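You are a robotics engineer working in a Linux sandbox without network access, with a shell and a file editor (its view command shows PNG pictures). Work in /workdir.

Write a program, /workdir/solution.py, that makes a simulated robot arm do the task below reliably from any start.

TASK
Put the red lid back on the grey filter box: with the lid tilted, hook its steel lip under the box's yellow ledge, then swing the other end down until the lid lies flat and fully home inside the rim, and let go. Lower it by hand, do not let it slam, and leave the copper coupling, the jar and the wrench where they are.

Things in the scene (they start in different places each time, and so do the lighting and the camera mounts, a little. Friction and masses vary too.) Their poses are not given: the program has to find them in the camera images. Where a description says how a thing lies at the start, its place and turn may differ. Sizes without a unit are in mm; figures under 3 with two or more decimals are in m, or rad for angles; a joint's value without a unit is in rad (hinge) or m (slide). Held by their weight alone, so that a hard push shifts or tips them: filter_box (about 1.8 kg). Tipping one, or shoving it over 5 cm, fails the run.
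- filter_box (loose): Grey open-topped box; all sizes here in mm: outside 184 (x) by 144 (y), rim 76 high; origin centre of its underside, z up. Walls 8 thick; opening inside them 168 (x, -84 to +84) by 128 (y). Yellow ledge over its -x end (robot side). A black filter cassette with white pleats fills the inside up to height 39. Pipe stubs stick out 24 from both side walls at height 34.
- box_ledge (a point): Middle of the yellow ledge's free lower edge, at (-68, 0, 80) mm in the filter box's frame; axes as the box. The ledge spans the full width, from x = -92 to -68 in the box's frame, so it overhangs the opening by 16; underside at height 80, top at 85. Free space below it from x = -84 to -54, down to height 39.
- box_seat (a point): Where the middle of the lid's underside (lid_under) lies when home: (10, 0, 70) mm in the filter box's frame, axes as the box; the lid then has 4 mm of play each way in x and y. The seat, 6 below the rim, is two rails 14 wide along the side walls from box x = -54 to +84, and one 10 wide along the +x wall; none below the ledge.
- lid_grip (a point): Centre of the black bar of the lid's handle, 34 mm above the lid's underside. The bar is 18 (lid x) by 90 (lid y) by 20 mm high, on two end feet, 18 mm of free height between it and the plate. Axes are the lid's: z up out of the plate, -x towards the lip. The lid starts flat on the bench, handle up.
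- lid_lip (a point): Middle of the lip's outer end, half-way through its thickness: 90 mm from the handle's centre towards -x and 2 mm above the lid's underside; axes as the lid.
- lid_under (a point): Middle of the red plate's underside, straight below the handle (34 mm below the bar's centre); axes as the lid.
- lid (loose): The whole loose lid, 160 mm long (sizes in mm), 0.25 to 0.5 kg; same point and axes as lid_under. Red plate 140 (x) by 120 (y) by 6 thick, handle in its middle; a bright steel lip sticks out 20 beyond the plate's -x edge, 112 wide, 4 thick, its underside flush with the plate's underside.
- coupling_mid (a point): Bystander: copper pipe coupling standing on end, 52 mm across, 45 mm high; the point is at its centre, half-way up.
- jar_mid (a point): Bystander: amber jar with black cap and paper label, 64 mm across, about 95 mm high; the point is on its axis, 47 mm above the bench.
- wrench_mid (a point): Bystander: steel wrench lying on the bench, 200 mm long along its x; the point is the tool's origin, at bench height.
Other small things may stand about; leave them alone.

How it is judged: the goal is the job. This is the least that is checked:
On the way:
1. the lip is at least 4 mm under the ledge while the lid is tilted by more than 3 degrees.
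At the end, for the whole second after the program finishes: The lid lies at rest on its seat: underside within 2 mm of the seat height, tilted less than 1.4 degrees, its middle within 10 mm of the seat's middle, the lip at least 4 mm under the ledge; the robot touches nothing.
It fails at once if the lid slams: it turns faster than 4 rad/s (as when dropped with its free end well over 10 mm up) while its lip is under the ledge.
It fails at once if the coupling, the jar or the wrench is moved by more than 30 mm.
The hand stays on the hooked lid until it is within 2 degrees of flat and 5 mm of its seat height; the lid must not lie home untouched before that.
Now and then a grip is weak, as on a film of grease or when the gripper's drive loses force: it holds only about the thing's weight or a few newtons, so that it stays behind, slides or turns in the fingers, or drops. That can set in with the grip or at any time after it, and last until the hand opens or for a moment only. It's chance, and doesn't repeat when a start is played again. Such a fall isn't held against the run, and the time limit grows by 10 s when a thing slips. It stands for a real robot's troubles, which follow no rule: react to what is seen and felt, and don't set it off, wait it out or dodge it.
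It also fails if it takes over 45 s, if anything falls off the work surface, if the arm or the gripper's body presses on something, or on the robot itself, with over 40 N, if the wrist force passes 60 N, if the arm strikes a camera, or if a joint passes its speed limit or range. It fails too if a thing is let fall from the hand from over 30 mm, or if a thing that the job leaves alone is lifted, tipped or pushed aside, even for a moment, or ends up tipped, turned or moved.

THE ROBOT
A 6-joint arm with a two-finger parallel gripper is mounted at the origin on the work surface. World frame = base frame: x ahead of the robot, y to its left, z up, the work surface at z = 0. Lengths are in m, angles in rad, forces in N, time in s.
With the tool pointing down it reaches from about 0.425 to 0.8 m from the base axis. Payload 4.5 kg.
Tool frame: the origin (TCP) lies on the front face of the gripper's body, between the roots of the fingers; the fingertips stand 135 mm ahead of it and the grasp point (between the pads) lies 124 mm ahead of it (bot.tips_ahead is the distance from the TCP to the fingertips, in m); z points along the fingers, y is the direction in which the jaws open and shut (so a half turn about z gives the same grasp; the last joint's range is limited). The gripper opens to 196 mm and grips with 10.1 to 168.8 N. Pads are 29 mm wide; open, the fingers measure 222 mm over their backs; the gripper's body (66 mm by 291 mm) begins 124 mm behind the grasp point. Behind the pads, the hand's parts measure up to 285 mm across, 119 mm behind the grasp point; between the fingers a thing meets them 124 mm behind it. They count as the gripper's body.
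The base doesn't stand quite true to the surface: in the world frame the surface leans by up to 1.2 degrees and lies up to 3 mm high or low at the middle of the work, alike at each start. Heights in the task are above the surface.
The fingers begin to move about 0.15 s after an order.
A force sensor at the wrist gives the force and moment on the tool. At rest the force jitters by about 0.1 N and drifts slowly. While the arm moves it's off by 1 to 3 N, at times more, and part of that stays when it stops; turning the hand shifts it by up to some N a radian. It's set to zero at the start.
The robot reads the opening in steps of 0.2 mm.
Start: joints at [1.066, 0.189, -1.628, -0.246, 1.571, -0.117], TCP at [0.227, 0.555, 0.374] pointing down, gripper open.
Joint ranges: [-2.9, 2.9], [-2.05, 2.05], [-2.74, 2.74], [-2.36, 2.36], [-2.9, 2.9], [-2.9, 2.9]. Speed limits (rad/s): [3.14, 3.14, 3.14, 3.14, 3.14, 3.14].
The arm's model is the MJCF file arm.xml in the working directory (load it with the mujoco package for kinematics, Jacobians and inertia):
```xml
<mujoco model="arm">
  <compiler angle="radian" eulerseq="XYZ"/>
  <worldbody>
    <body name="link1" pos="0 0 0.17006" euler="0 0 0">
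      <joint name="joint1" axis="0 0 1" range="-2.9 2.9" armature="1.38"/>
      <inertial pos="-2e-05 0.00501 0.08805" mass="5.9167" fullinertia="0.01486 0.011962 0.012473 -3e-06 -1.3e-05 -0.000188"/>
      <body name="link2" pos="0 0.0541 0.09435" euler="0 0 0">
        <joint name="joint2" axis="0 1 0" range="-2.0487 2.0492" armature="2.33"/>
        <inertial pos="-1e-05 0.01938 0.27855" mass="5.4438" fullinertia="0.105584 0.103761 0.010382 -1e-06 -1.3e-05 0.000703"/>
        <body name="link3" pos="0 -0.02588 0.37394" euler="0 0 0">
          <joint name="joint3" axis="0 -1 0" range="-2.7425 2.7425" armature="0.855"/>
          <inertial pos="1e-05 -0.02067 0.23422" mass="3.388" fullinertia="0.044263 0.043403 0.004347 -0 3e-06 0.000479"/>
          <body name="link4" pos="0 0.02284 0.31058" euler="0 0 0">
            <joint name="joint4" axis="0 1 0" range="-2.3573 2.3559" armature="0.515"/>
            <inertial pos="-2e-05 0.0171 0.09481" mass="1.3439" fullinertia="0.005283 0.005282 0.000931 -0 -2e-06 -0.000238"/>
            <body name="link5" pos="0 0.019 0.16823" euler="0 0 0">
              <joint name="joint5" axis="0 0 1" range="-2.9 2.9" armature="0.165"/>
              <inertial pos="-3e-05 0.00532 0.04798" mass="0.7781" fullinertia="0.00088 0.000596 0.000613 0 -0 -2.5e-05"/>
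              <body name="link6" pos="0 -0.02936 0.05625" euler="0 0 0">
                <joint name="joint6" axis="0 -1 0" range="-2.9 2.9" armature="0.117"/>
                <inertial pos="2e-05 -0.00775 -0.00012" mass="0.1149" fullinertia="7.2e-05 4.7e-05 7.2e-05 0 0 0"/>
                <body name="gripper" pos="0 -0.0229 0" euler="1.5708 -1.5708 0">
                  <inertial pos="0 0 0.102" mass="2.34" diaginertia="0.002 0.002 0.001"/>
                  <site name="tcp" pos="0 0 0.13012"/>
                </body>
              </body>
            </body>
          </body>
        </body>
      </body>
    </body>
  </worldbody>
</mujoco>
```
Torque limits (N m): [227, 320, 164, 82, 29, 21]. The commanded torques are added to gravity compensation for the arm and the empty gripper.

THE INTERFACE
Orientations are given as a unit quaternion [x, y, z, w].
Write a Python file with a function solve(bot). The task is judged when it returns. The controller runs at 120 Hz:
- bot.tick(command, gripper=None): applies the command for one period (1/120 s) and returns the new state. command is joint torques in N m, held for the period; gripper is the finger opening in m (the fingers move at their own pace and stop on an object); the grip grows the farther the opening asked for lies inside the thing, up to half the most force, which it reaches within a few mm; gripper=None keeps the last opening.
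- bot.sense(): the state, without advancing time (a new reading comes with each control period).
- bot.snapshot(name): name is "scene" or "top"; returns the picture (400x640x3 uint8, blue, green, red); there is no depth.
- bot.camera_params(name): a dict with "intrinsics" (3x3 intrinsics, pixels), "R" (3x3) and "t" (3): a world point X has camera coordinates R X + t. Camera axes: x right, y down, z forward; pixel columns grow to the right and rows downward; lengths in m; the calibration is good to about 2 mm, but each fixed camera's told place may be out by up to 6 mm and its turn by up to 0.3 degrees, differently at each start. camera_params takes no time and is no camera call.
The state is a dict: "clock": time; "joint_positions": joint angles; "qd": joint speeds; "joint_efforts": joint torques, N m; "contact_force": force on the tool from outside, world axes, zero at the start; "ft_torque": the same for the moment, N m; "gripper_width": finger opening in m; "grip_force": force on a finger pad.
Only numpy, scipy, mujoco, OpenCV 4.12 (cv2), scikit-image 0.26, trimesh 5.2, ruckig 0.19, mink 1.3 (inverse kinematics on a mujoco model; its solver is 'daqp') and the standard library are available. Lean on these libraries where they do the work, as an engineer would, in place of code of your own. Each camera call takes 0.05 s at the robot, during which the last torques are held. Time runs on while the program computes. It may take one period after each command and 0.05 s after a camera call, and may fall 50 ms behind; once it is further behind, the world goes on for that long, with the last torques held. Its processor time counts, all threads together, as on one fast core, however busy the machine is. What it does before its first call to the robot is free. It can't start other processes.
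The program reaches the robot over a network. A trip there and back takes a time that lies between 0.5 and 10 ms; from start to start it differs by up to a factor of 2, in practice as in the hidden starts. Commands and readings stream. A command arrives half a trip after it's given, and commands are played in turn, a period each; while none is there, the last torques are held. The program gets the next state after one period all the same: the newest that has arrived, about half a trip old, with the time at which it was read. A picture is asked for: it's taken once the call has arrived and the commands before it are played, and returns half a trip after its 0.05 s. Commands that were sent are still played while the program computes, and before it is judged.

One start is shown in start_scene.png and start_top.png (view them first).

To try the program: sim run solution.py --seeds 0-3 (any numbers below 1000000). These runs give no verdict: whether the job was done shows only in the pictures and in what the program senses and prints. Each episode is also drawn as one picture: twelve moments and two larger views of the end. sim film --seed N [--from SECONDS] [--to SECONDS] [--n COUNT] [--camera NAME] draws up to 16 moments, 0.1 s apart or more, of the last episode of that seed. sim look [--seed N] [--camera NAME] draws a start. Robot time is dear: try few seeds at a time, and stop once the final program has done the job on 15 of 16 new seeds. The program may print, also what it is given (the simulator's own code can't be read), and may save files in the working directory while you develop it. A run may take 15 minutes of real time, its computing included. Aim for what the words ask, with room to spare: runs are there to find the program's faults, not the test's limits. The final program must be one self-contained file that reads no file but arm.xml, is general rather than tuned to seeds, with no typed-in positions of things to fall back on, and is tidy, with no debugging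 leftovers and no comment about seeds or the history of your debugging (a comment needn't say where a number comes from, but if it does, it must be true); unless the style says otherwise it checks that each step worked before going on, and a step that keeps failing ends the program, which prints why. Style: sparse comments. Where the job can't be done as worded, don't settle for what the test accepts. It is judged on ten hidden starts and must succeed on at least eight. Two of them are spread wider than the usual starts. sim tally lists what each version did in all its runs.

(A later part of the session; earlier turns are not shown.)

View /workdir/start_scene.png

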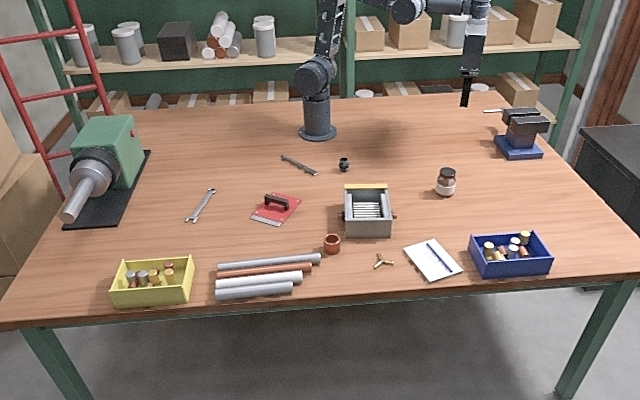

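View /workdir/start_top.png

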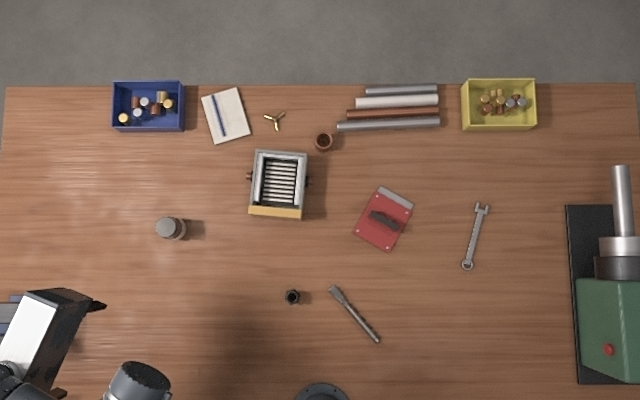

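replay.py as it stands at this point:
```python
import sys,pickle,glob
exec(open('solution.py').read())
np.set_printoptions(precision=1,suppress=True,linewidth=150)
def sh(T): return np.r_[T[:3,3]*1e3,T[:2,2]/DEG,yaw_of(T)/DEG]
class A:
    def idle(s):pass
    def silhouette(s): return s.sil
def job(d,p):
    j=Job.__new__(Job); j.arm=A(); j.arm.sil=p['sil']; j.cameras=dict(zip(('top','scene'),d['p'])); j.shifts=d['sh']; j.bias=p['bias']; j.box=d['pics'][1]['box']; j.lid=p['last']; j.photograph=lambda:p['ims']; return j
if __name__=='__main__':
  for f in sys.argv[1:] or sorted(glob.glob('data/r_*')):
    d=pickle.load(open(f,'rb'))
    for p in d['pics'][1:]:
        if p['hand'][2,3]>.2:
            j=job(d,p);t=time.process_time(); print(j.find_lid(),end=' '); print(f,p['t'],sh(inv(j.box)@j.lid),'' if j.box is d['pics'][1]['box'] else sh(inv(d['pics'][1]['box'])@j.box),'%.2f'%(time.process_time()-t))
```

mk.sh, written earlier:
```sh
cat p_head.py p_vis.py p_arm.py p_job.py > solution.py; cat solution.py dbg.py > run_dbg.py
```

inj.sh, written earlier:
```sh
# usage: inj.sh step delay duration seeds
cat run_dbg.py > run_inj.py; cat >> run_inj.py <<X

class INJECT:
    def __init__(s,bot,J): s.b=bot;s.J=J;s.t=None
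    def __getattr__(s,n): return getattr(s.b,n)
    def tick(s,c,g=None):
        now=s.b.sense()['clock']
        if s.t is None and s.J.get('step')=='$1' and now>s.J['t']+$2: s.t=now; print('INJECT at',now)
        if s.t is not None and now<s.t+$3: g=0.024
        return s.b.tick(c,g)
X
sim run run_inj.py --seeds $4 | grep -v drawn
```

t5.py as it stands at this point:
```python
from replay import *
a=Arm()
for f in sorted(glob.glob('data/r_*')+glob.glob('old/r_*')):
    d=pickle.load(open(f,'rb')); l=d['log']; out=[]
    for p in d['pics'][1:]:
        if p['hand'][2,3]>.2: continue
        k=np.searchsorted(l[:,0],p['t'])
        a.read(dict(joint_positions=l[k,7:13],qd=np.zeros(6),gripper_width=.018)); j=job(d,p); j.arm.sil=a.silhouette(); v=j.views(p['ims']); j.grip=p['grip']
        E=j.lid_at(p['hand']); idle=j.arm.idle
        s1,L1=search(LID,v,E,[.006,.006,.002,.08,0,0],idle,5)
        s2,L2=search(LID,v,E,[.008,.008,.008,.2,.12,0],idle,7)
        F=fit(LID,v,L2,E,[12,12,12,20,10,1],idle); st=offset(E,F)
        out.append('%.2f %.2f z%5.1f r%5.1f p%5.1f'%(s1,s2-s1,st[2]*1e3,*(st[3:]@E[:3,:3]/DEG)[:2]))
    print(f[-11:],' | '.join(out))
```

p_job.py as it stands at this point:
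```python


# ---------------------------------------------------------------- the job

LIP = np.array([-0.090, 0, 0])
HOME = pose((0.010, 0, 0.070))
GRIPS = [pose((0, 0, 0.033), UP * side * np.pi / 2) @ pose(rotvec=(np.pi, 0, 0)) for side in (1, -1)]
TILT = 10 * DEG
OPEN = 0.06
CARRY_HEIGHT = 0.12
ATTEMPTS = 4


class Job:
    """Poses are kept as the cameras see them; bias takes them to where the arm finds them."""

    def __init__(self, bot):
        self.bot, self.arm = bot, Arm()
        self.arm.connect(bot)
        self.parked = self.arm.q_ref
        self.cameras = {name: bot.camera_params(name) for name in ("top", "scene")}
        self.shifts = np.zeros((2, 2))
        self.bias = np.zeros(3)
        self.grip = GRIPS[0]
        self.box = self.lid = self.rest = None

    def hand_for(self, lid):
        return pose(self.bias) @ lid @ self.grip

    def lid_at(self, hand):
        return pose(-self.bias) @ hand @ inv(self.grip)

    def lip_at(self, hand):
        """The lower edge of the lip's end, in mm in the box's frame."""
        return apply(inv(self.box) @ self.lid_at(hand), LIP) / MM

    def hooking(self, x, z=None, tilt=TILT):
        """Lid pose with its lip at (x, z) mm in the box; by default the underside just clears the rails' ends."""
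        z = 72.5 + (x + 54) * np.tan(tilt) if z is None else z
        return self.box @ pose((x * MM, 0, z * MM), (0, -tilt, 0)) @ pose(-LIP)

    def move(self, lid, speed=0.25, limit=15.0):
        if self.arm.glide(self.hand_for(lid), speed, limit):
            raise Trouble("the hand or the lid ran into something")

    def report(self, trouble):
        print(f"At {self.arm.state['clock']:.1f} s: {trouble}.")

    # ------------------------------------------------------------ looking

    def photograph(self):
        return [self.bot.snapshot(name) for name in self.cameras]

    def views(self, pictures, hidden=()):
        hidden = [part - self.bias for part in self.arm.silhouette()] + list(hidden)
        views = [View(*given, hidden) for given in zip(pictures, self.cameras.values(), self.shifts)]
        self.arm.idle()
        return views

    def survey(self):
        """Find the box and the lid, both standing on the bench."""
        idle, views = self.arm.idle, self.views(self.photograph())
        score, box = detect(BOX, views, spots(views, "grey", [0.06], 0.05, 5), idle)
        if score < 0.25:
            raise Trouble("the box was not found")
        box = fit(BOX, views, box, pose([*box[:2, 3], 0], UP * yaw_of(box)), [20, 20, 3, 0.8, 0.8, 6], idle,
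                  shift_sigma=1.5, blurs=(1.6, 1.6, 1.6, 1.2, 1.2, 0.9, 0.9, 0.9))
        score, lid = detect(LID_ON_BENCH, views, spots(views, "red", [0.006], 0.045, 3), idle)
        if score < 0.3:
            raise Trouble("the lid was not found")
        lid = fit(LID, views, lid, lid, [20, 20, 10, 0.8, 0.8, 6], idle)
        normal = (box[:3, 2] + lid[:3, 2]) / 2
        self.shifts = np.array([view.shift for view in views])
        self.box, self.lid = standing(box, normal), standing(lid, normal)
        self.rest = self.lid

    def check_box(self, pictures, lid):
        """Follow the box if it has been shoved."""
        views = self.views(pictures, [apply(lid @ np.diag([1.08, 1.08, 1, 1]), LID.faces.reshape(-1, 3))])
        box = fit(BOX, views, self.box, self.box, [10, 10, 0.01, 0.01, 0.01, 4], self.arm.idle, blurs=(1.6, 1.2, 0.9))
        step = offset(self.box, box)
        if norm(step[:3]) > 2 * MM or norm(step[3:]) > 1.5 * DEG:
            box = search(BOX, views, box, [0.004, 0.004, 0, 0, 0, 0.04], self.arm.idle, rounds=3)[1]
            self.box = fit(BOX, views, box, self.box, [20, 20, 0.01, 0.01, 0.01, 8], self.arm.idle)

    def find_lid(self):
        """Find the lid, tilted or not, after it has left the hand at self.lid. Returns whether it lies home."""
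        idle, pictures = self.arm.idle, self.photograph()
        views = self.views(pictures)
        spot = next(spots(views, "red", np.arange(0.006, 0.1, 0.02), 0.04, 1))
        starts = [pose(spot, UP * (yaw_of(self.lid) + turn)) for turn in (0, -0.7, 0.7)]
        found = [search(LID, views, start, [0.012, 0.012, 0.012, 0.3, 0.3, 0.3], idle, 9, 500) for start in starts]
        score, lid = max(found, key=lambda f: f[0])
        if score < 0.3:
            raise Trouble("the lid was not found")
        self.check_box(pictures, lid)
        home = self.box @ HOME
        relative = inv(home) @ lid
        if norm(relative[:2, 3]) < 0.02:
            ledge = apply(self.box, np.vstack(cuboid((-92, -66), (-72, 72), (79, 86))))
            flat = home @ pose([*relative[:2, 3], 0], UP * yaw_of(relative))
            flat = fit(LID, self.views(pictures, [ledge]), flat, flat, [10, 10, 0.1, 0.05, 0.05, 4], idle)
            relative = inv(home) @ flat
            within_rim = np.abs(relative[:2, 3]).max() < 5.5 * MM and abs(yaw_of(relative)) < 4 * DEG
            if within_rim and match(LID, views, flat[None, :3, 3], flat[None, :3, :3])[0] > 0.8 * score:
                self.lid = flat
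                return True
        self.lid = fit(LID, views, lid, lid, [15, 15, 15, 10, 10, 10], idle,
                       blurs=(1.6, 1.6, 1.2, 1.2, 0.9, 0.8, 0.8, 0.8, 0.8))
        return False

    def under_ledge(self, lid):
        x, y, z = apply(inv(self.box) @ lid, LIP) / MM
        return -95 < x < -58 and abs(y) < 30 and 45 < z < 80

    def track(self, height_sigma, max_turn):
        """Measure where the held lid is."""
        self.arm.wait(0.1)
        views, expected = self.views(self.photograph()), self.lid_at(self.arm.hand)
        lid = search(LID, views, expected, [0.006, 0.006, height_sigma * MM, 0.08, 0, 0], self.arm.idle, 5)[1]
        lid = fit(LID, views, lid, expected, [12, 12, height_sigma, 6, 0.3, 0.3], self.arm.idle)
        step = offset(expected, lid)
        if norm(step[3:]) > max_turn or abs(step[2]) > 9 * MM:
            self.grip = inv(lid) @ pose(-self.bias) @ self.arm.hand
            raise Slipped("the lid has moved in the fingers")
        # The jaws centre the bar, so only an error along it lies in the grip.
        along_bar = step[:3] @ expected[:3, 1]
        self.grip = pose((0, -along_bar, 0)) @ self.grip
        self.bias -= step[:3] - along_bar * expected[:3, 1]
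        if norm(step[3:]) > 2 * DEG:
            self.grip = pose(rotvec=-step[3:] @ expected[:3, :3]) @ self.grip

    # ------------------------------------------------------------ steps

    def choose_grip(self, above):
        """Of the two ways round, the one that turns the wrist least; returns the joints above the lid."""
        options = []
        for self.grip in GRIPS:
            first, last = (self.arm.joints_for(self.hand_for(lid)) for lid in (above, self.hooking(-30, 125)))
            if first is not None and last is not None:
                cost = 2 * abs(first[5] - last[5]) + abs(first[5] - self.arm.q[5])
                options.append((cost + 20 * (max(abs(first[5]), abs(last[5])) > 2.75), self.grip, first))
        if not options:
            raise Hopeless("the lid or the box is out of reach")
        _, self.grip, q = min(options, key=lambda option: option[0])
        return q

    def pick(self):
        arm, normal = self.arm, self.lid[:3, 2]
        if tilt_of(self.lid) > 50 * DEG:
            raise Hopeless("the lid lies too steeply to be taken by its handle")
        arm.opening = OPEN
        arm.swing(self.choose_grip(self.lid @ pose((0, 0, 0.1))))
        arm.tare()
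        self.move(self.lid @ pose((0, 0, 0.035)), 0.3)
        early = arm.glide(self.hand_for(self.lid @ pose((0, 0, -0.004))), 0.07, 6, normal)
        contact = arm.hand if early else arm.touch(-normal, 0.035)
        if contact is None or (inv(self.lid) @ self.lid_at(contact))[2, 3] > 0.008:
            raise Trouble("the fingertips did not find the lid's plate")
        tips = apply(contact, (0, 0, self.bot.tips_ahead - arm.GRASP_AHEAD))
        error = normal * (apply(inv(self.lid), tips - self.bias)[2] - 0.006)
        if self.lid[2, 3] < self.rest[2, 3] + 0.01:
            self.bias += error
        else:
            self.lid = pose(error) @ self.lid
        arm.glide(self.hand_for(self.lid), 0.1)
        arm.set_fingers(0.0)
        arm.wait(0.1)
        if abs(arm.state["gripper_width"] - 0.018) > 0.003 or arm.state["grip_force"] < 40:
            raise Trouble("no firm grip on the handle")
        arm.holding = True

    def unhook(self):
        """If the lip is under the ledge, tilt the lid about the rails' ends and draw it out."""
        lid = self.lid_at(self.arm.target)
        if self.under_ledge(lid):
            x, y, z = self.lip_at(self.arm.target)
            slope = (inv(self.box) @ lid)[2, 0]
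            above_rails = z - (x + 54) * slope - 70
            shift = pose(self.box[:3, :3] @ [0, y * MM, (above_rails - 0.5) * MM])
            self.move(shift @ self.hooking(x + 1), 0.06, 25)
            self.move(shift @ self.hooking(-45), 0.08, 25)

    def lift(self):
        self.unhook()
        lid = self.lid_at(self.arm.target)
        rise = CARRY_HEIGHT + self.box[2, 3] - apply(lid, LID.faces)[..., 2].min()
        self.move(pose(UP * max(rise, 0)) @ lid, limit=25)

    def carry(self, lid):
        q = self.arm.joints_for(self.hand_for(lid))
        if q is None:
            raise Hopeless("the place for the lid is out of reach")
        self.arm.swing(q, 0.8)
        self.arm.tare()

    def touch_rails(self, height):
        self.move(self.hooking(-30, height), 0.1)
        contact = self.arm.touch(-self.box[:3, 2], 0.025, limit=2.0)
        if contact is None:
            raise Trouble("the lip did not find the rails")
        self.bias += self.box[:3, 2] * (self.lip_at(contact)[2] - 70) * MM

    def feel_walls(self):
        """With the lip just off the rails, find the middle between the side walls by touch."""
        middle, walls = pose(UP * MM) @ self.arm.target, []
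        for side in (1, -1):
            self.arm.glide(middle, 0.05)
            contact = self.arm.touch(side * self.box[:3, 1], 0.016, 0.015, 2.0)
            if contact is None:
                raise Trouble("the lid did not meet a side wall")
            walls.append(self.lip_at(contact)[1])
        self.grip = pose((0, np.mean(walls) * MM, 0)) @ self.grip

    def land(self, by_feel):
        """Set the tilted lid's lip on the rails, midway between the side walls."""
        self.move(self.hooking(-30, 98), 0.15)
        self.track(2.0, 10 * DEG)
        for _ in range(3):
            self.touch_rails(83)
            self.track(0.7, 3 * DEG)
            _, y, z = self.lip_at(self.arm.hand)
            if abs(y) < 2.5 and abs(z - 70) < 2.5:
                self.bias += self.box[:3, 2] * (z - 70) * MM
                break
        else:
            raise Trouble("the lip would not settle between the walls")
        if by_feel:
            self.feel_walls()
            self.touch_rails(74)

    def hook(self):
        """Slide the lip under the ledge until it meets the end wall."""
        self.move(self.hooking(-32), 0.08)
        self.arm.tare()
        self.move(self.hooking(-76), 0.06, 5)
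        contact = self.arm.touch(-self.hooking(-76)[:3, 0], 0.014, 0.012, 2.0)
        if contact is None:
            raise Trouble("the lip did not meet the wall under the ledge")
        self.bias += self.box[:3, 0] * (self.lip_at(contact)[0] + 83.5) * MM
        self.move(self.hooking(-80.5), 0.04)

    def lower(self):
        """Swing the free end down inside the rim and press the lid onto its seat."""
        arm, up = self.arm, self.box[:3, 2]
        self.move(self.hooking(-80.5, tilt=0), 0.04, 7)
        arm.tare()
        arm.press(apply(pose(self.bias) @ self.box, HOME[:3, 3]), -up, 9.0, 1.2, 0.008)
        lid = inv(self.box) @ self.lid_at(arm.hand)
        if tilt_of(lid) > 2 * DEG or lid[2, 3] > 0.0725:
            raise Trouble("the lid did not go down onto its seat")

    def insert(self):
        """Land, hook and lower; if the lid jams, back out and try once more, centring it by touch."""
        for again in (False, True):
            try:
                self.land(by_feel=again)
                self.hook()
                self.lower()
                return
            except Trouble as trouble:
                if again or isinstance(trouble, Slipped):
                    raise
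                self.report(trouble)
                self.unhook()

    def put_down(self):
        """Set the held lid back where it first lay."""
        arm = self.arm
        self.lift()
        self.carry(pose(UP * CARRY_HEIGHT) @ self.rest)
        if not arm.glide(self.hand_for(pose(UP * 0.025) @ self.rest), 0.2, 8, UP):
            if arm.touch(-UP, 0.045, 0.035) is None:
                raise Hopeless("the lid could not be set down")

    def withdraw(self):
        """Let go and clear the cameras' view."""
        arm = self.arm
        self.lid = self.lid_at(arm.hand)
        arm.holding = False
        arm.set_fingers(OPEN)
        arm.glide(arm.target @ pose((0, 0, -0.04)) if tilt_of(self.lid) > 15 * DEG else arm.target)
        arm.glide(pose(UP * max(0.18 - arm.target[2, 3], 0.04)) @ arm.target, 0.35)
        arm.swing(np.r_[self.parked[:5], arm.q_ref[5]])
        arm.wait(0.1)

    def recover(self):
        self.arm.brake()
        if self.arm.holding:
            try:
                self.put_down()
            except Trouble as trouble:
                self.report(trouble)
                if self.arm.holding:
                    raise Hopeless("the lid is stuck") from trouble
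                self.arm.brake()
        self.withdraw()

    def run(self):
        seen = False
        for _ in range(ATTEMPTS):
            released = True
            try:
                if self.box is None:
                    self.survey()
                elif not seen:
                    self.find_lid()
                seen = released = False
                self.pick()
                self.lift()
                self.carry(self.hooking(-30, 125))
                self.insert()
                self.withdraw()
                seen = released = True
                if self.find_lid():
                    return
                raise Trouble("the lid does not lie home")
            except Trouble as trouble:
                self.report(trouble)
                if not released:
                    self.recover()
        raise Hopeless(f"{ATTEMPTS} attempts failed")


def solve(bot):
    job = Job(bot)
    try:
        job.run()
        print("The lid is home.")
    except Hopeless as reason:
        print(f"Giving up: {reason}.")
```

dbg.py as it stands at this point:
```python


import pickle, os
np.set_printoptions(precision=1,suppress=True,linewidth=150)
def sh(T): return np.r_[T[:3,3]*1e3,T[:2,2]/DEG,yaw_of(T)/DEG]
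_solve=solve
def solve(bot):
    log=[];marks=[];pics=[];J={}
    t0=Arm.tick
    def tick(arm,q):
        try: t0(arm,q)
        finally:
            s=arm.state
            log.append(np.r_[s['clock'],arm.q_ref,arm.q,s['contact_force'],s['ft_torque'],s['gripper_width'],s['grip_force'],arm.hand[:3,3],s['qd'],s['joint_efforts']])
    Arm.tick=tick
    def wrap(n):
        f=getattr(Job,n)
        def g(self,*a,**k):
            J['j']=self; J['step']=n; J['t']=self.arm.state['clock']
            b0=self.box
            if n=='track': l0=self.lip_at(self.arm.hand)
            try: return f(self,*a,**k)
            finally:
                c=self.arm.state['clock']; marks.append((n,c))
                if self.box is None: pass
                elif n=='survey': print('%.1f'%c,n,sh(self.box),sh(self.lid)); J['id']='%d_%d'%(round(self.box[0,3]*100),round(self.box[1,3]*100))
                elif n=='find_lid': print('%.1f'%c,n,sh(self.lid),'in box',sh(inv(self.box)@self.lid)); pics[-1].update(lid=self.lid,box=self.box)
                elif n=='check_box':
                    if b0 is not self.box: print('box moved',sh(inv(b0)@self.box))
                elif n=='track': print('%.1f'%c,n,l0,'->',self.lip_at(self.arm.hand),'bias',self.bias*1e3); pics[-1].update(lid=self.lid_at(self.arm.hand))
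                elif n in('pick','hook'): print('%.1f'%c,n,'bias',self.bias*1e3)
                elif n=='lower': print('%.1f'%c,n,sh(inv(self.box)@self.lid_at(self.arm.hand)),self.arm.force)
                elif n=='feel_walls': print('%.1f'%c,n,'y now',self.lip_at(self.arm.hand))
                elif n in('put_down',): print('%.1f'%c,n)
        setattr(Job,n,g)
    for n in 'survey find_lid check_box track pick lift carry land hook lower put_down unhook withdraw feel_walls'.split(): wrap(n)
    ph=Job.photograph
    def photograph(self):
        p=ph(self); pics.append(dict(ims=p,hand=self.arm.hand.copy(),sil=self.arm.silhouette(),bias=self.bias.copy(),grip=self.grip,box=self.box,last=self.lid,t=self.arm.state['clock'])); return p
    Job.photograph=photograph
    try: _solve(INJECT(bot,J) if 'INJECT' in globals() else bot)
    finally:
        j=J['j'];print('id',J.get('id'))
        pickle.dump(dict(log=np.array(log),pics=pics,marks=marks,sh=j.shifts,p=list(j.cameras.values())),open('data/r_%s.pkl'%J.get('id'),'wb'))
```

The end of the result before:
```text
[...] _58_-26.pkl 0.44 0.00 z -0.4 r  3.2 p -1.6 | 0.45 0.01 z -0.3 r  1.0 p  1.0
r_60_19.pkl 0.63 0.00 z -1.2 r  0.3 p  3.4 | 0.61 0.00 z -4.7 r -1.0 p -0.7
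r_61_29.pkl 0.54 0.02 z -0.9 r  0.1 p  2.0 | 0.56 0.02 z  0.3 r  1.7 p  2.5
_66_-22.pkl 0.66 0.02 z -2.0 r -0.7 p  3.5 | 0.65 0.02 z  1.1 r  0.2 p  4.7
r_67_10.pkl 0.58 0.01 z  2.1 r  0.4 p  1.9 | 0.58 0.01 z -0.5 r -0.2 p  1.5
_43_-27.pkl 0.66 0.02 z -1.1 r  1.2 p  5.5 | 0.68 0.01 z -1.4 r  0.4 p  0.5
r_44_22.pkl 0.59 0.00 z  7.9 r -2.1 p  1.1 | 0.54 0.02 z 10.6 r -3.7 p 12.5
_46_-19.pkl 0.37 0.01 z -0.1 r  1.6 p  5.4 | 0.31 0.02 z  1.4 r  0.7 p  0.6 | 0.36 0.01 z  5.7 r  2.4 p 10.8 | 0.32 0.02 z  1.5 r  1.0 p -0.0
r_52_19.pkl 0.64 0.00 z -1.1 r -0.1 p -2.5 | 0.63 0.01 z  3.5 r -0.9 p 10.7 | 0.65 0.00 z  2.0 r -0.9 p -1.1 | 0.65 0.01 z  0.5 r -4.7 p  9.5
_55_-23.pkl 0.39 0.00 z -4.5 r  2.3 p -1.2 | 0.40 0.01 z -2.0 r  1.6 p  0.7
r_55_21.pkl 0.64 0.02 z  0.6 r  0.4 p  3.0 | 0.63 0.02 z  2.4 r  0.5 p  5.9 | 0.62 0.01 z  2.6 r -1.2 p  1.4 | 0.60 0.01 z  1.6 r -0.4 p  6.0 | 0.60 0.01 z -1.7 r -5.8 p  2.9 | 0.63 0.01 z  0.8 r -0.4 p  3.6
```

```bash
cd /workdir; python - <<'E'
s=open('t5.py').read()
s=s.replace("F=fit(LID,v,L2,E,[12,12,12,20,10,1],idle);","F=fit(LID,v,L1,E,[12,12,2,6,.3,.3],idle);F=fit(LID,v,F,E,[12,12,10,6,10,.3],idle,blurs=[2.5,2.5,1.6,1.2]);")
s=s.replace("'%.2f %.2f z","'w%.1f %.2f z").replace("%(s1,","%(l[k,19]*1e3,")
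open('t5.py','w').write(s)
E
export OMP_NUM_THREADS=1 OPENBLAS_NUM_THREADS=1; python t5.py
```

```text
r_50_-7.pkl w17.8 0.00 z -2.3 r  0.7 p -1.7 | w17.8 0.01 z -0.4 r  0.1 p  0.2 | w17.6 0.00 z -5.1 r  1.1 p -0.7 | w17.6 0.01 z -1.5 r  0.7 p -0.3
_51_-10.pkl w17.8 0.01 z -0.9 r -1.0 p  1.5 | w17.8 0.02 z  0.7 r -0.1 p -0.6
r_52_19.pkl w17.8 0.00 z -5.1 r  1.1 p -1.8 | w17.8 0.00 z -8.2 r  0.9 p -1.3
r_54_18.pkl w17.8 0.02 z -0.5 r -0.5 p -1.5 | w17.8 0.03 z -2.9 r -0.0 p -0.2 | w17.1 0.04 z -9.8 r -1.5 p  6.7 | w17.1 0.03 z-10.2 r -0.6 p  0.5 | w17.8 0.02 z -0.2 r  0.7 p -0.6 | w17.8 0.02 z -3.7 r  0.2 p -0.9
_55_-14.pkl w17.8 0.01 z -2.0 r -0.1 p -0.5 | w17.8 0.01 z -0.2 r -0.6 p  0.5
r_55_21.pkl w17.8 0.01 z -1.9 r  0.2 p -1.8 | w17.8 0.02 z -3.6 r -1.1 p -2.3
r_56_20.pkl w23.2 0.21 z  0.4 r  5.0 p  0.7 | w17.8 0.00 z -1.1 r  0.2 p  6.3 | w17.8 0.01 z -0.3 r  1.1 p -1.7
_58_-26.pkl w17.8 0.00 z -0.2 r  3.1 p -2.0 | w17.8 0.01 z -1.6 r  3.1 p  0.7
r_60_19.pkl w17.8 0.00 z -4.1 r  1.2 p -1.4 | w17.8 0.00 z -7.0 r -0.7 p -2.1
r_61_29.pkl w17.8 0.02 z -1.4 r -0.2 p  1.2 | w17.8 0.02 z -0.2 r  2.2 p  1.2
_66_-22.pkl w17.8 0.02 z -2.3 r -0.7 p  1.8 | w17.8 0.02 z -2.7 r -0.7 p  0.3
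r_67_10.pkl w17.8 0.01 z  1.4 r  0.3 p  0.7 | w17.8 0.01 z -1.6 r -0.4 p  0.8
_43_-27.pkl w17.8 0.02 z -4.7 r  1.3 p -0.2 | w17.8 0.01 z -1.8 r  0.5 p  0.5
r_44_22.pkl w17.8 0.00 z  6.7 r -1.6 p  0.0 | w17.8 0.02 z -3.0 r -3.4 p  0.3
_46_-19.pkl w17.8 0.01 z -2.6 r  2.4 p  5.0 | w17.8 0.02 z -0.6 r  3.7 p -1.5 | w17.8 0.01 z -1.9 r  2.3 p  5.0 | w17.8 0.02 z  0.3 r  3.6 p -1.9
r_52_19.pkl w17.8 0.00 z -5.6 r  1.8 p -1.5 | w17.8 0.01 z-10.0 r  0.6 p -1.4 | w17.8 0.00 z -1.9 r  0.6 p -1.8 | w17.8 0.01 z-10.4 r -0.4 p -1.1
_55_-23.pkl w17.8 0.00 z -3.7 r  4.0 p -3.0 | w17.8 0.01 z -2.9 r  3.5 p -0.2
r_55_21.pkl w17.8 0.02 z  0.2 r -0.5 p  0.3 | w17.8 0.02 z -1.5 r -0.9 p -0.4 | w17.6 0.01 z  2.0 r -0.8 p -0.6 | w17.6 0.01 z -1.2 r -0.8 p -0.6 | w17.6 0.01 z -3.2 r -6.6 p -0.2 | w17.8 0.01 z -0.4 r -1.0 p  0.5
```

```bash
cd /workdir; cat > t6.py <<'E'
from replay import *
a=Arm()
for f in sorted(glob.glob('data/r_*')+glob.glob('old/r_*')):
    d=pickle.load(open(f,'rb')); l=d['log']; out=[]
    for p in d['pics'][1:]:
        if p['hand'][2,3]>.2: continue
        k=np.searchsorted(l[:,0],p['t'])
        a.read(dict(joint_positions=l[k,7:13],qd=np.zeros(6),gripper_width=.018)); j=job(d,p); j.arm.sil=a.silhouette(); v=j.views(p['ims']); j.grip=p['grip']; j.box=p['box']
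        E=j.lid_at(p['hand']); idle=j.arm.idle; hs=2 if j.lip_at(p['hand'])[2]>80 else .7
        s1,L1=search(LID,v,E,[.006,.006,hs*1e-3,.08,0,0],idle,5)
        F=fit(LID,v,L1,E,[12,12,hs,6,.3,.3],idle); st=offset(E,F)
        G=fit(LID,v,nudge(E,np.r_[st[:3],0,0,0]),E,[12,12,hs,.3,.3,.3],idle,blurs=[1.2,.9,.9]); s2=offset(E,G)
        out.append('r%5.1f y%5.1f/%5.1f z%4.1f'%((st[3:]@E[:3,0]/DEG),st[:3]@E[:3,1]*1e3,s2[:3]@E[:3,1]*1e3,s2[2]*1e3))
    print(f[-11:],' | '.join(out))
E
export OMP_NUM_THREADS=1 OPENBLAS_NUM_THREADS=1; python t6.py
```

```text
r_50_-7.pkl r  0.4 y -0.9/ -1.0 z-0.7 | r -0.9 y -0.4/ -0.4 z-0.3 | r  1.4 y  1.0/  0.9 z-3.3 | r -0.4 y -0.5/ -0.4 z-0.1
_51_-10.pkl r -0.1 y  2.0/  2.1 z-0.9 | r -0.2 y -0.1/ -0.0 z 0.0
r_52_19.pkl r  0.1 y -4.3/ -4.2 z-1.3 | r -1.0 y -1.0/ -1.0 z-0.9
r_54_18.pkl r -0.9 y  4.7/  5.0 z 0.3 | r -0.6 y -0.3/ -0.1 z-0.7 | r -2.6 y -1.1/ -0.8 z-5.5 | r -1.1 y  0.7/  0.8 z-0.8 | r -0.3 y  2.5/  2.9 z 0.6 | r -0.8 y -1.0/ -0.8 z-0.8
_55_-14.pkl r -0.5 y -2.3/ -2.1 z-1.6 | r -0.6 y -1.0/ -0.9 z 0.1
r_55_21.pkl r -0.0 y  6.4/  6.6 z-0.5 | r -0.4 y  0.3/  0.2 z-0.0
r_56_20.pkl r -1.6 y -4.9/ -5.3 z-0.9 | r  0.1 y  0.2/  0.2 z 0.5 | r  0.6 y  1.0/  0.9 z 0.1
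_58_-26.pkl r  1.7 y -7.0/ -6.8 z 0.1 | r  1.5 y -1.1/ -1.0 z 0.2
r_60_19.pkl r  1.2 y  6.8/  6.7 z-1.9 | r -1.0 y -2.0/ -1.7 z-1.0
r_61_29.pkl r -0.1 y  5.8/  6.0 z-1.3 | r  1.3 y -0.9/ -1.0 z-0.5
_66_-22.pkl r -1.4 y -0.5/ -0.4 z-3.0 | r -0.7 y  1.0/  1.1 z-0.8
r_67_10.pkl r  0.1 y -3.5/ -3.5 z 0.8 | r -0.0 y -1.3/ -1.3 z 0.0
_43_-27.pkl r  0.5 y  8.2/  8.0 z-3.7 | r  0.3 y  1.7/  1.7 z-0.5
r_44_22.pkl r -2.6 y-16.7/-16.1 z 4.3 | r -3.0 y -0.8/ -0.2 z-0.3
_46_-19.pkl r  1.6 y -3.9/ -4.1 z-1.3 | r  1.4 y -1.4/ -1.5 z-0.1 | r  1.5 y -3.2/ -3.5 z-2.6 | r  1.1 y -2.0/ -2.1 z 0.3
r_52_19.pkl r  0.2 y -4.3/ -4.3 z-2.0 | r -0.7 y -1.2/ -1.1 z-1.2 | r -0.8 y -0.6/ -0.4 z 1.5 | r -2.4 y -1.2/ -1.0 z-1.3
_55_-23.pkl r  1.5 y -9.2/ -9.1 z-2.7 | r  1.2 y -2.8/ -2.9 z-0.3
r_55_21.pkl r -0.5 y -7.0/ -6.7 z 0.3 | r -0.3 y -0.4/ -0.3 z-0.2 | r -1.4 y -1.1/ -0.7 z 2.3 | r -0.7 y -0.3/ -0.2 z-0.0 | r -6.6 y -5.4/ -3.6 z-1.6 | r -0.8 y -3.0/ -2.7 z-0.7
```

```bash
cd /workdir; python - <<'E'
s=open('p_job.py').read()
s=s.replace('''    def move(self, lid''','''    def correct(self, error):
        """The held lid is this far from where it was thought. The jaws centre it, so the rest lies in the grip."""
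        axes = self.lid_at(self.arm.hand)[:3, :3]
        x, y, z = error @ axes
        self.bias -= x * axes[:, 0]
        self.grip = pose((0, -y, -z)) @ self.grip
        closed_further = self.grip_width - self.arm.state["gripper_width"]
        if self.grip[2, 3] > GRIP_HEIGHT + 12 * MM or closed_further > 0.35 * MM:
            raise Slipped("the handle has slid to the fingertips")

    def move(self, lid''')
s=s.replace("GRIPS = [pose((0, 0, 0.033),","GRIP_HEIGHT = 0.033\nGRIPS = [pose((0, 0, GRIP_HEIGHT),")
s=s.replace("self.box = self.lid = self.rest = None","self.box = self.lid = self.bench = self.grip_width = None").replace("        self.rest = self.lid\n","        self.bench = max(box[2, 3], lid[2, 3])\n")
s=s.replace("self.lid[2, 3] < self.rest[2, 3] + 0.01","self.lid[2, 3] < self.bench + 0.01").replace("CARRY_HEIGHT + self.box[2, 3]","CARRY_HEIGHT + self.bench")
s=s.replace("        arm.holding = True\n",'        arm.holding, self.grip_width = True, arm.state["gripper_width"]\n')
a=s.index("        if norm(step[3:]) > max_turn"); b=s.index("    # ------------------------------------------------------------ steps")
s=s[:a]+'''        self.correct(step[:3])
        if norm(step[3:]) > 3.5 * DEG:
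            self.grip = pose(rotvec=-step[3:] @ expected[:3, :3]) @ self.grip
        if norm(step[3:]) > max_turn:
            raise Slipped("the lid has turned in the fingers")

'''+s[b:]
s=s.replace("self.track(0.7, 3 * DEG)","self.track(0.7, 5 * DEG)")
s=s.replace("self.bias += self.box[:3, 2] * (self.lip_at(contact)[2] - 70) * MM","self.correct(self.box[:3, 2] * (70 - self.lip_at(contact)[2]) * MM)")
s=s.replace("self.bias += self.box[:3, 2] * (z - 70) * MM","self.correct(self.box[:3, 2] * (70 - z) * MM)")
s=s.replace("self.grip = pose((0, np.mean(walls) * MM, 0)) @ self.grip","self.correct(-self.box[:3, 1] * np.mean(walls) * MM)")
s=s.replace("self.bias += self.box[:3, 0] * (self.lip_at(contact)[0] + 83.5) * MM","self.correct(self.box[:3, 0] * (-83.5 - self.lip_at(contact)[0]) * MM)")
a=s.index("    def put_down(self)"); b=s.index("    def withdraw")
s=s[:a]+'''    def put_down(self):
        """Set a badly held lid down where it is, unhooked if that is on the box."""
        arm = self.arm
        self.unhook()
        x, y, _ = self.lip_at(arm.target)
        if -60 < x < 0 and abs(y) < 30:
            arm.glide(self.hand_for(self.hooking(-35, 90, 3 * DEG)), 0.1, 15)
        arm.touch(-UP, arm.target[2, 3] - self.bench - 0.015, 0.035, 2.0)

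'''+s[b:]
s=s.replace('''        self.check_box(pictures, lid)
        home =''','''        if norm(lid[:2, 3] - self.box[:2, 3]) > 0.2:
            both = np.array([lid, lid @ pose(rotvec=UP * np.pi)])
            lid = both[match(LID_ON_BENCH, views, both[:, :3, 3], both[:, :3, :3]).argmax()]
        self.check_box(pictures, lid)
        home =''')
open('p_job.py','w').write(s)
s=open('dbg.py').read()
s=s.replace("'bias',self.bias*1e3); pics","'bias',self.bias*1e3,'grip',self.grip[:3,3]*1e3); pics")
open('dbg.py','w').write(s)
E
sh mk.sh; cat > t7.py <<'E'
from replay import *
idle=lambda:None
S=[]
for f in sorted(glob.glob('data/cap*')):
    d=pickle.load(open(f,'rb'));S.append((f,[d['top'],d['scene']],[d['top_p'],d['scene_p']]))
for f in sorted(glob.glob('data/r_*')):
    d=pickle.load(open(f,'rb'));S.append((f,d['pics'][0]['ims'],d['p']))
for f,ims,ps in S:
    v=[View(*x) for x in zip(ims,ps)]
    b=[detect(BOX,v,[p],idle) for p in spots(v,'grey',[.06],.05,5)]
    B=max(b,key=lambda x:x[0])[1]
    fl=[match(BOX,v,(B@pose(rotvec=UP*a))[None,:3,3],(B@pose(rotvec=UP*a))[None,:3,:3])[0] for a in(1.57,3.14)]
    l=[detect(LID_ON_BENCH,v,[p],idle) for p in spots(v,'red',[.006],.045,3)]
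    L=max(l,key=lambda x:x[0])[1]
    o=[search(LID_ON_BENCH,v,L@pose(rotvec=UP*a),[.005,.005,.002,0,0,.05],idle,4)[0] for a in(1.57,3.14,-1.57)]
    print(f[-10:],(np.array([x[0] for x in b])*100).round(),(np.array(fl)*100).round(),(np.array([x[0] for x in l])*100).round(),(np.array(o)*100).round())
E
export OMP_NUM_THREADS=1 OPENBLAS_NUM_THREADS=1; python t7.py
```

```text
371069.pkl [53. 25. 20. 28. 30.] [23.  7.] [135.  45.  57.] [45. 81. 46.]
371173.pkl [57. 16. 22. 23. 21.] [11.  8.] [116.  45.  46.] [32. 46. 29.]
371189.pkl [58. 20. 21. 28. 26.] [16.  8.] [136.  57.  37.] [45. 76. 51.]
371699.pkl [69. 21. 22. 30. 29.] [23. 10.] [124.  32.  27.] [38. 47. 33.]
374540.pkl [64. 23. 17. 18. 25.] [18.  8.] [130.  37.  47.] [36. 68. 42.]
374674.pkl [48. 19. 17. 14. 16.] [18.  7.] [125.  39.  27.] [37. 57. 42.]
374728.pkl [49. 22. 15. 18. 26.] [18.  5.] [98. 29. 28.] [14. 26. 34.]
375462.pkl [61. 20. 26. 26. 29.] [20.  9.] [137.  57.  78.] [45. 73. 49.]
_50_-7.pkl [61. 25. 18. 27. 17.] [16.  9.] [125.  60.  25.] [42. 64. 42.]
51_-10.pkl [60. 20. 17. 27. 27.] [12.  7.] [134.  34.  21.] [42. 75. 44.]
_52_19.pkl [61. 20. 26. 26. 29.] [20.  9.] [137.  57.  78.] [45. 73. 49.]
_54_18.pkl [59. 25. 19. 19. 25.] [17.  8.] [120.  37.  35.] [50. 60. 52.]
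55_-14.pkl [62. 24. 15. 16. 27.] [19.  6.] [103.  39.  23.] [26. 39. 30.]
_55_21.pkl [56. 22. 18. 24. 17.] [18.  7.] [135.  38.  36.] [42. 63. 45.]
_56_20.pkl [55. 20. 17. 19. 23.] [13.  6.] [112.  17.  18.] [26. 41. 36.]
58_-26.pkl [53. 23. 17. 31. 26.] [17.  9.] [142.  43.  50.] [45. 73. 49.]
_60_19.pkl [60. 23. 19. 26. 21.] [14.  7.] [143.  46.  26.] [47. 70. 45.]
_61_29.pkl [57. 24. 19. 21. 33.] [12.  5.] [126.  39.  26.] [39. 58. 41.]
66_-22.pkl [57. 16. 16. 26. 22.] [15.  7.] [121.  33.  22.] [44. 65. 44.]
_67_10.pkl [63. 18. 23. 24. 18.] [15.  9.] [142.  49.  32.] [43. 76. 44.]
```

```bash
cd /workdir; sed -i 's/if score < 0.25:/if score < 0.35:/; 0,/if score < 0.3:/s//if score < 0.45:/' p_job.py; grep -n "score <" p_job.py; sh mk.sh; mv data/r_* old/
cat > inj2.sh <<'E'
cat run_dbg.py > run_inj.py; cat >> run_inj.py <<X

class INJECT:
    def __init__(s,bot,J): s.b=bot;s.J=J;s.t=None
    def __getattr__(s,n): return getattr(s.b,n)
    def tick(s,c,g=None):
        now=s.b.sense()['clock']; j=s.J.get('j')
        if s.t is None and s.J.get('step')=='carry' and norm(j.arm.hand[:2,3]-j.box[:2,3])<$1: s.t=now; print('INJECT at',now)
        if s.t is not None and now<s.t+.3: g=0.024
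        return s.b.tick(c,g)
X
sim run run_inj.py --seeds $2 | grep -v drawn
E
sh inj2.sh 0.27 20-22; sh inj.sh hook 0.4 0.3 16; sh inj.sh hook 1.7 1.0 23
```

```text
75:        if score < 0.35:
80:        if score < 0.45:
105:        if score < 0.3:
seed 20: ran (29.96 s, 0.27 s of it while the program computed)
  peaks (forces smoothed over 0.04 s; joint_speed as a share of its limit): {'wrist_N': 7.79, 'joint_speed': 0.51}
  printed:
    0.7 survey [559.  175.6  -2.4  -0.5   0.3   1. ] [ 455.6  -85.6    0.2   -0.5    0.3 -106.4]
    5.8 pick bias [ 0.  -0.  -0.6]
    INJECT at 6.8917
    At 7.4 s: the lid slipped out of the fingers.
    10.9 find_lid [518.7 -35.9   1.2  -0.5   0.1 -70.1] in box [ -43.8 -210.8    3.     0.    -0.1  -71. ]
    15.9 pick bias [ 0.  -0.  -2.3]
    18.9 track [-29.9   0.2  98.6] -> [-29.2  -4.6  96.3] bias [-0.7 -0.  -2.4] grip [ 0.   4.7 35.1]
    20.5 track [-29.8   0.1  70. ] -> [-29.6   0.1  69.4] bias [-0.6 -0.  -2.4] grip [ 0.   4.8 35.7]
    23.1 hook bias [-0.6 -0.  -2.4]
    25.6 lower [10.1  0.4 69.5  0.7 -0.4 -0. ] [-0.2  1.   9.9]
    28.7 find_lid [569.4 176.3  67.7  -0.5   0.3   0.7] in box [11.1  0.2 70.   0.   0.  -0.2]
    The lid is home.
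    id 56_18
seed 21: ran (38.82 s, 0.27 s of it while the program computed)
  peaks (forces smoothed over 0.04 s; joint_speed as a share of its limit): {'wrist_N': 7.39, 'joint_speed': 0.64}
  printed:
    0.7 survey [ 558.5 -226.1   -1.    -0.2    0.7  -16.4] [550.5 274.4  -3.1  -0.2   0.7  17.3]
    5.3 pick bias [ 0.  -0.  -0.5]
    INJECT at 6.9167
    At 7.5 s: the lid slipped out of the fingers.
    11.1 find_lid [693.2 -59.1  39.  -19.9  15.  -37.1] in box [ 82.5 197.8  41.5 -23.    8.2 -21. ]
    16.2 pick bias [ 0.  -0.  -0.5]
    At 16.2 s: no firm grip on the handle.
    20.2 find_lid [693.9 -58.9  36.5 -19.2  16.7 -36.4] in box [ 83.1 198.2  39.  -22.8  10.  -20.2]
    25.1 pick bias [ 0.  -0.  -0.5]
    At 25.1 s: no firm grip on the handle.
    29.0 find_lid [694.  -59.3  40.1 -19.7  14.1 -37.1] in box [ 83.3 197.8  42.6 -22.5   7.5 -21. ]
    34.1 pick bias [ 0.  -0.  -0.5]
    At 34.1 s: no firm grip on the handle.
    Giving up: 4 attempts failed.
    id 56_-23
seed 22: ran (29.57 s, 0.27 s of it while the program computed)
  peaks (forces smoothed over 0.04 s; joint_speed as a share of its limit): {'wrist_N': 6.08, 'joint_speed': 0.51}
  printed:
    0.7 survey [599.7 214.3  -2.4   0.   -0.1   5.7] [ 493.6 -101.6   -0.1    0.    -0.1   39.8]
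    5.8 pick bias [-0.   0.  -0.3]
    INJECT at 7.1167
    At 7.7 s: the lid slipped out of the fingers.
    10.9 find_lid [636.3  49.9  -2.1   0.8   1.5  19.9] in box [  19.9 -167.3    0.6    0.9    1.5   14.1]
    15.6 pick bias [0.  0.  0.7]
    18.4 track [-29.8   0.   98.7] -> [-38.3   0.3  98.9] bias [7.7 0.8 2.1] grip [ 0.  -0.2 31. ]
    20.0 track [-29.8  -0.   70. ] -> [-30.1  -1.3  70.1] bias [8.4 0.9 2.2] grip [ 0.   1.1 31.8]
    22.8 hook bias [6.5 0.7 1.9]
    25.2 lower [ 9.7  0.2 68.6  0.7  1.2 -0. ] [ 0.2 -0.8  8.2]
    28.3 find_lid [608.5 215.   67.6   0.   -0.1   5.5] in box [ 8.8 -0.1 70.   0.   0.  -0.2]
    The lid is home.
    id 60_21
3 run
seed 16: stopped at 45.00 s: out of time (45.0 s, 0.45 s of it while the program computed)
  peaks (forces smoothed over 0.04 s; joint_speed as a share of its limit): {'wrist_N': 6.09, 'joint_speed': 0.51}
  printed:
    0.7 survey [537.  176.8  -3.4  -0.4   0.1  -5.9] [ 452.6 -189.1    0.2   -0.4    0.1  115. ]
    5.9 pick bias [-0.   0.   0.1]
    10.1 track [-29.9   0.4  98.7] -> [-28.4   4.9  99.4] bias [-1.7  0.2 -0.2] grip [ 0.  -4.7 32.2]
    11.6 track [-29.8  -0.   70. ] -> [-28.9  -0.3  69.2] bias [-2.   0.2 -0.2] grip [ 0.  -4.5 34.9]
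    INJECT at 12.05
    12.4 hook bias [-2.1  0.2 -0.3]
    At 12.4 s: the hand or the lid ran into something.
    At 12.6 s: the lid slipped out of the fingers.
    15.8 find_lid [581.4 169.4  84.1   2.7   4.5  -4.8] in box [45.5 -2.8 87.2  2.6  4.8  1.1]
    20.8 pick bias [-2.1  0.2 -0.3]
    23.3 track [-29.8  -0.1  98.7] -> [-28.2   4.1  98.1] bias [-3.9  0.4 -0.6] grip [ 0.  -4.1 33.1]
    At 23.9 s: the handle has slid to the fingertips.
    25.2 put_down
    28.4 find_lid [589.  168.7  82.3   1.7   5.5  -4.3] in box [53.2 -2.7 85.3  1.6  5.6  1.7]
    33.3 pick bias [-1.7  0.2 -0.2]
    35.7 track [-29.9  -0.1  98.7] -> [-28.2   3.2  99. ] bias [-3.5  0.4 -0.5] grip [ 0.  -3.3 32.7]
    At 36.4 s: the handle has slid to the fingertips.
    37.7 put_down
    40.8 find_lid [590.3 169.6  77.5  -0.5   4.6  -4.9] in box [54.3 -1.7 80.5 -0.6  4.5  1.1]
    45.0 pick bias [-1.3  0.1 -0.1]
    id 54_18
1 run
seed 23: stopped at 45.00 s: out of time (45.0 s, 0.24 s of it while the program computed)
  peaks (forces smoothed over 0.04 s; joint_speed as a share of its limit): {'wrist_N': 6.84, 'joint_speed': 0.51}
  printed:
    0.7 survey [587.  -93.3  -2.8   0.1   0.6 -15.6] [428.7 260.1  -3.7   0.1   0.6 -95.8]
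    5.2 pick bias [0.  0.  0.4]
    8.9 track [-29.8   0.   98.7] -> [-37.4   1.9  97.6] bias [ 6.8 -1.9  1.7] grip [ 0.  -1.9 32.4]
    10.5 track [-29.8  -0.   70. ] -> [-28.7  -1.1  69.8] bias [ 6.  -1.7  1.6] grip [ 0.  -0.7 33.1]
    INJECT at 12.2333
    13.0 hook bias [ 8.6 -2.4  2. ]
    13.4 lower [ 8.7  0.1 78.6 -5.7  0.  -0. ] [-1.4  0.1  6.9]
    At 13.4 s: the hand or the lid ran into something.
    15.3 track [-30.2  -0.1  97.4] -> [-28.    1.6  90.5] bias [ 8.1 -2.2  1.9] grip [ 0.  -2.5 39.9]
    17.2 track [-29.8  -0.2  70. ] -> [-26.2  -1.2  69. ] bias [ 3.9 -1.1  1.2] grip [ 0.  -1.5 34.8]
    18.9 feel_walls y now [-26.6  -4.1  71.1]
    21.9 hook bias [ 7.9 -2.2  1.9]
    22.5 lower [ 9.3  0.1 78.2 -5.  -0.   0. ] [-2.1  0.6  7.9]
    At 22.5 s: the hand or the lid ran into something.
    24.6 put_down
    28.1 find_lid [ 641.4 -106.3   72.3   -1.7   -0.7  -15.6] in box [56.   1.2 75.  -1.4 -1.8 -0.1]
    33.1 pick bias [ 7.9 -2.2  1.9]
    35.3 track [-29.9   0.2  98.7] -> [-28.5  -1.   97.7] bias [ 6.5 -1.8  1.6] grip [ 0.   1.1 33.5]
    36.8 track [-29.9  -0.   70. ] -> [-29.2  -0.9  70.2] bias [ 6.5 -1.8  1.7] grip [ 0.   2.  36.6]
    39.5 hook bias [ 5.5 -1.5  1.5]
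    41.9 lower [ 9.9 -0.1 67.8  0.9 -1.1  0. ] [0.7 0.5 7.6]
    45.0 find_lid [596.6 -95.2  65.1   0.6  -0.7 -15.6] in box [ 9.9 -0.1 67.8  0.9 -1.1  0. ]
    id 59_-9
1 run
```

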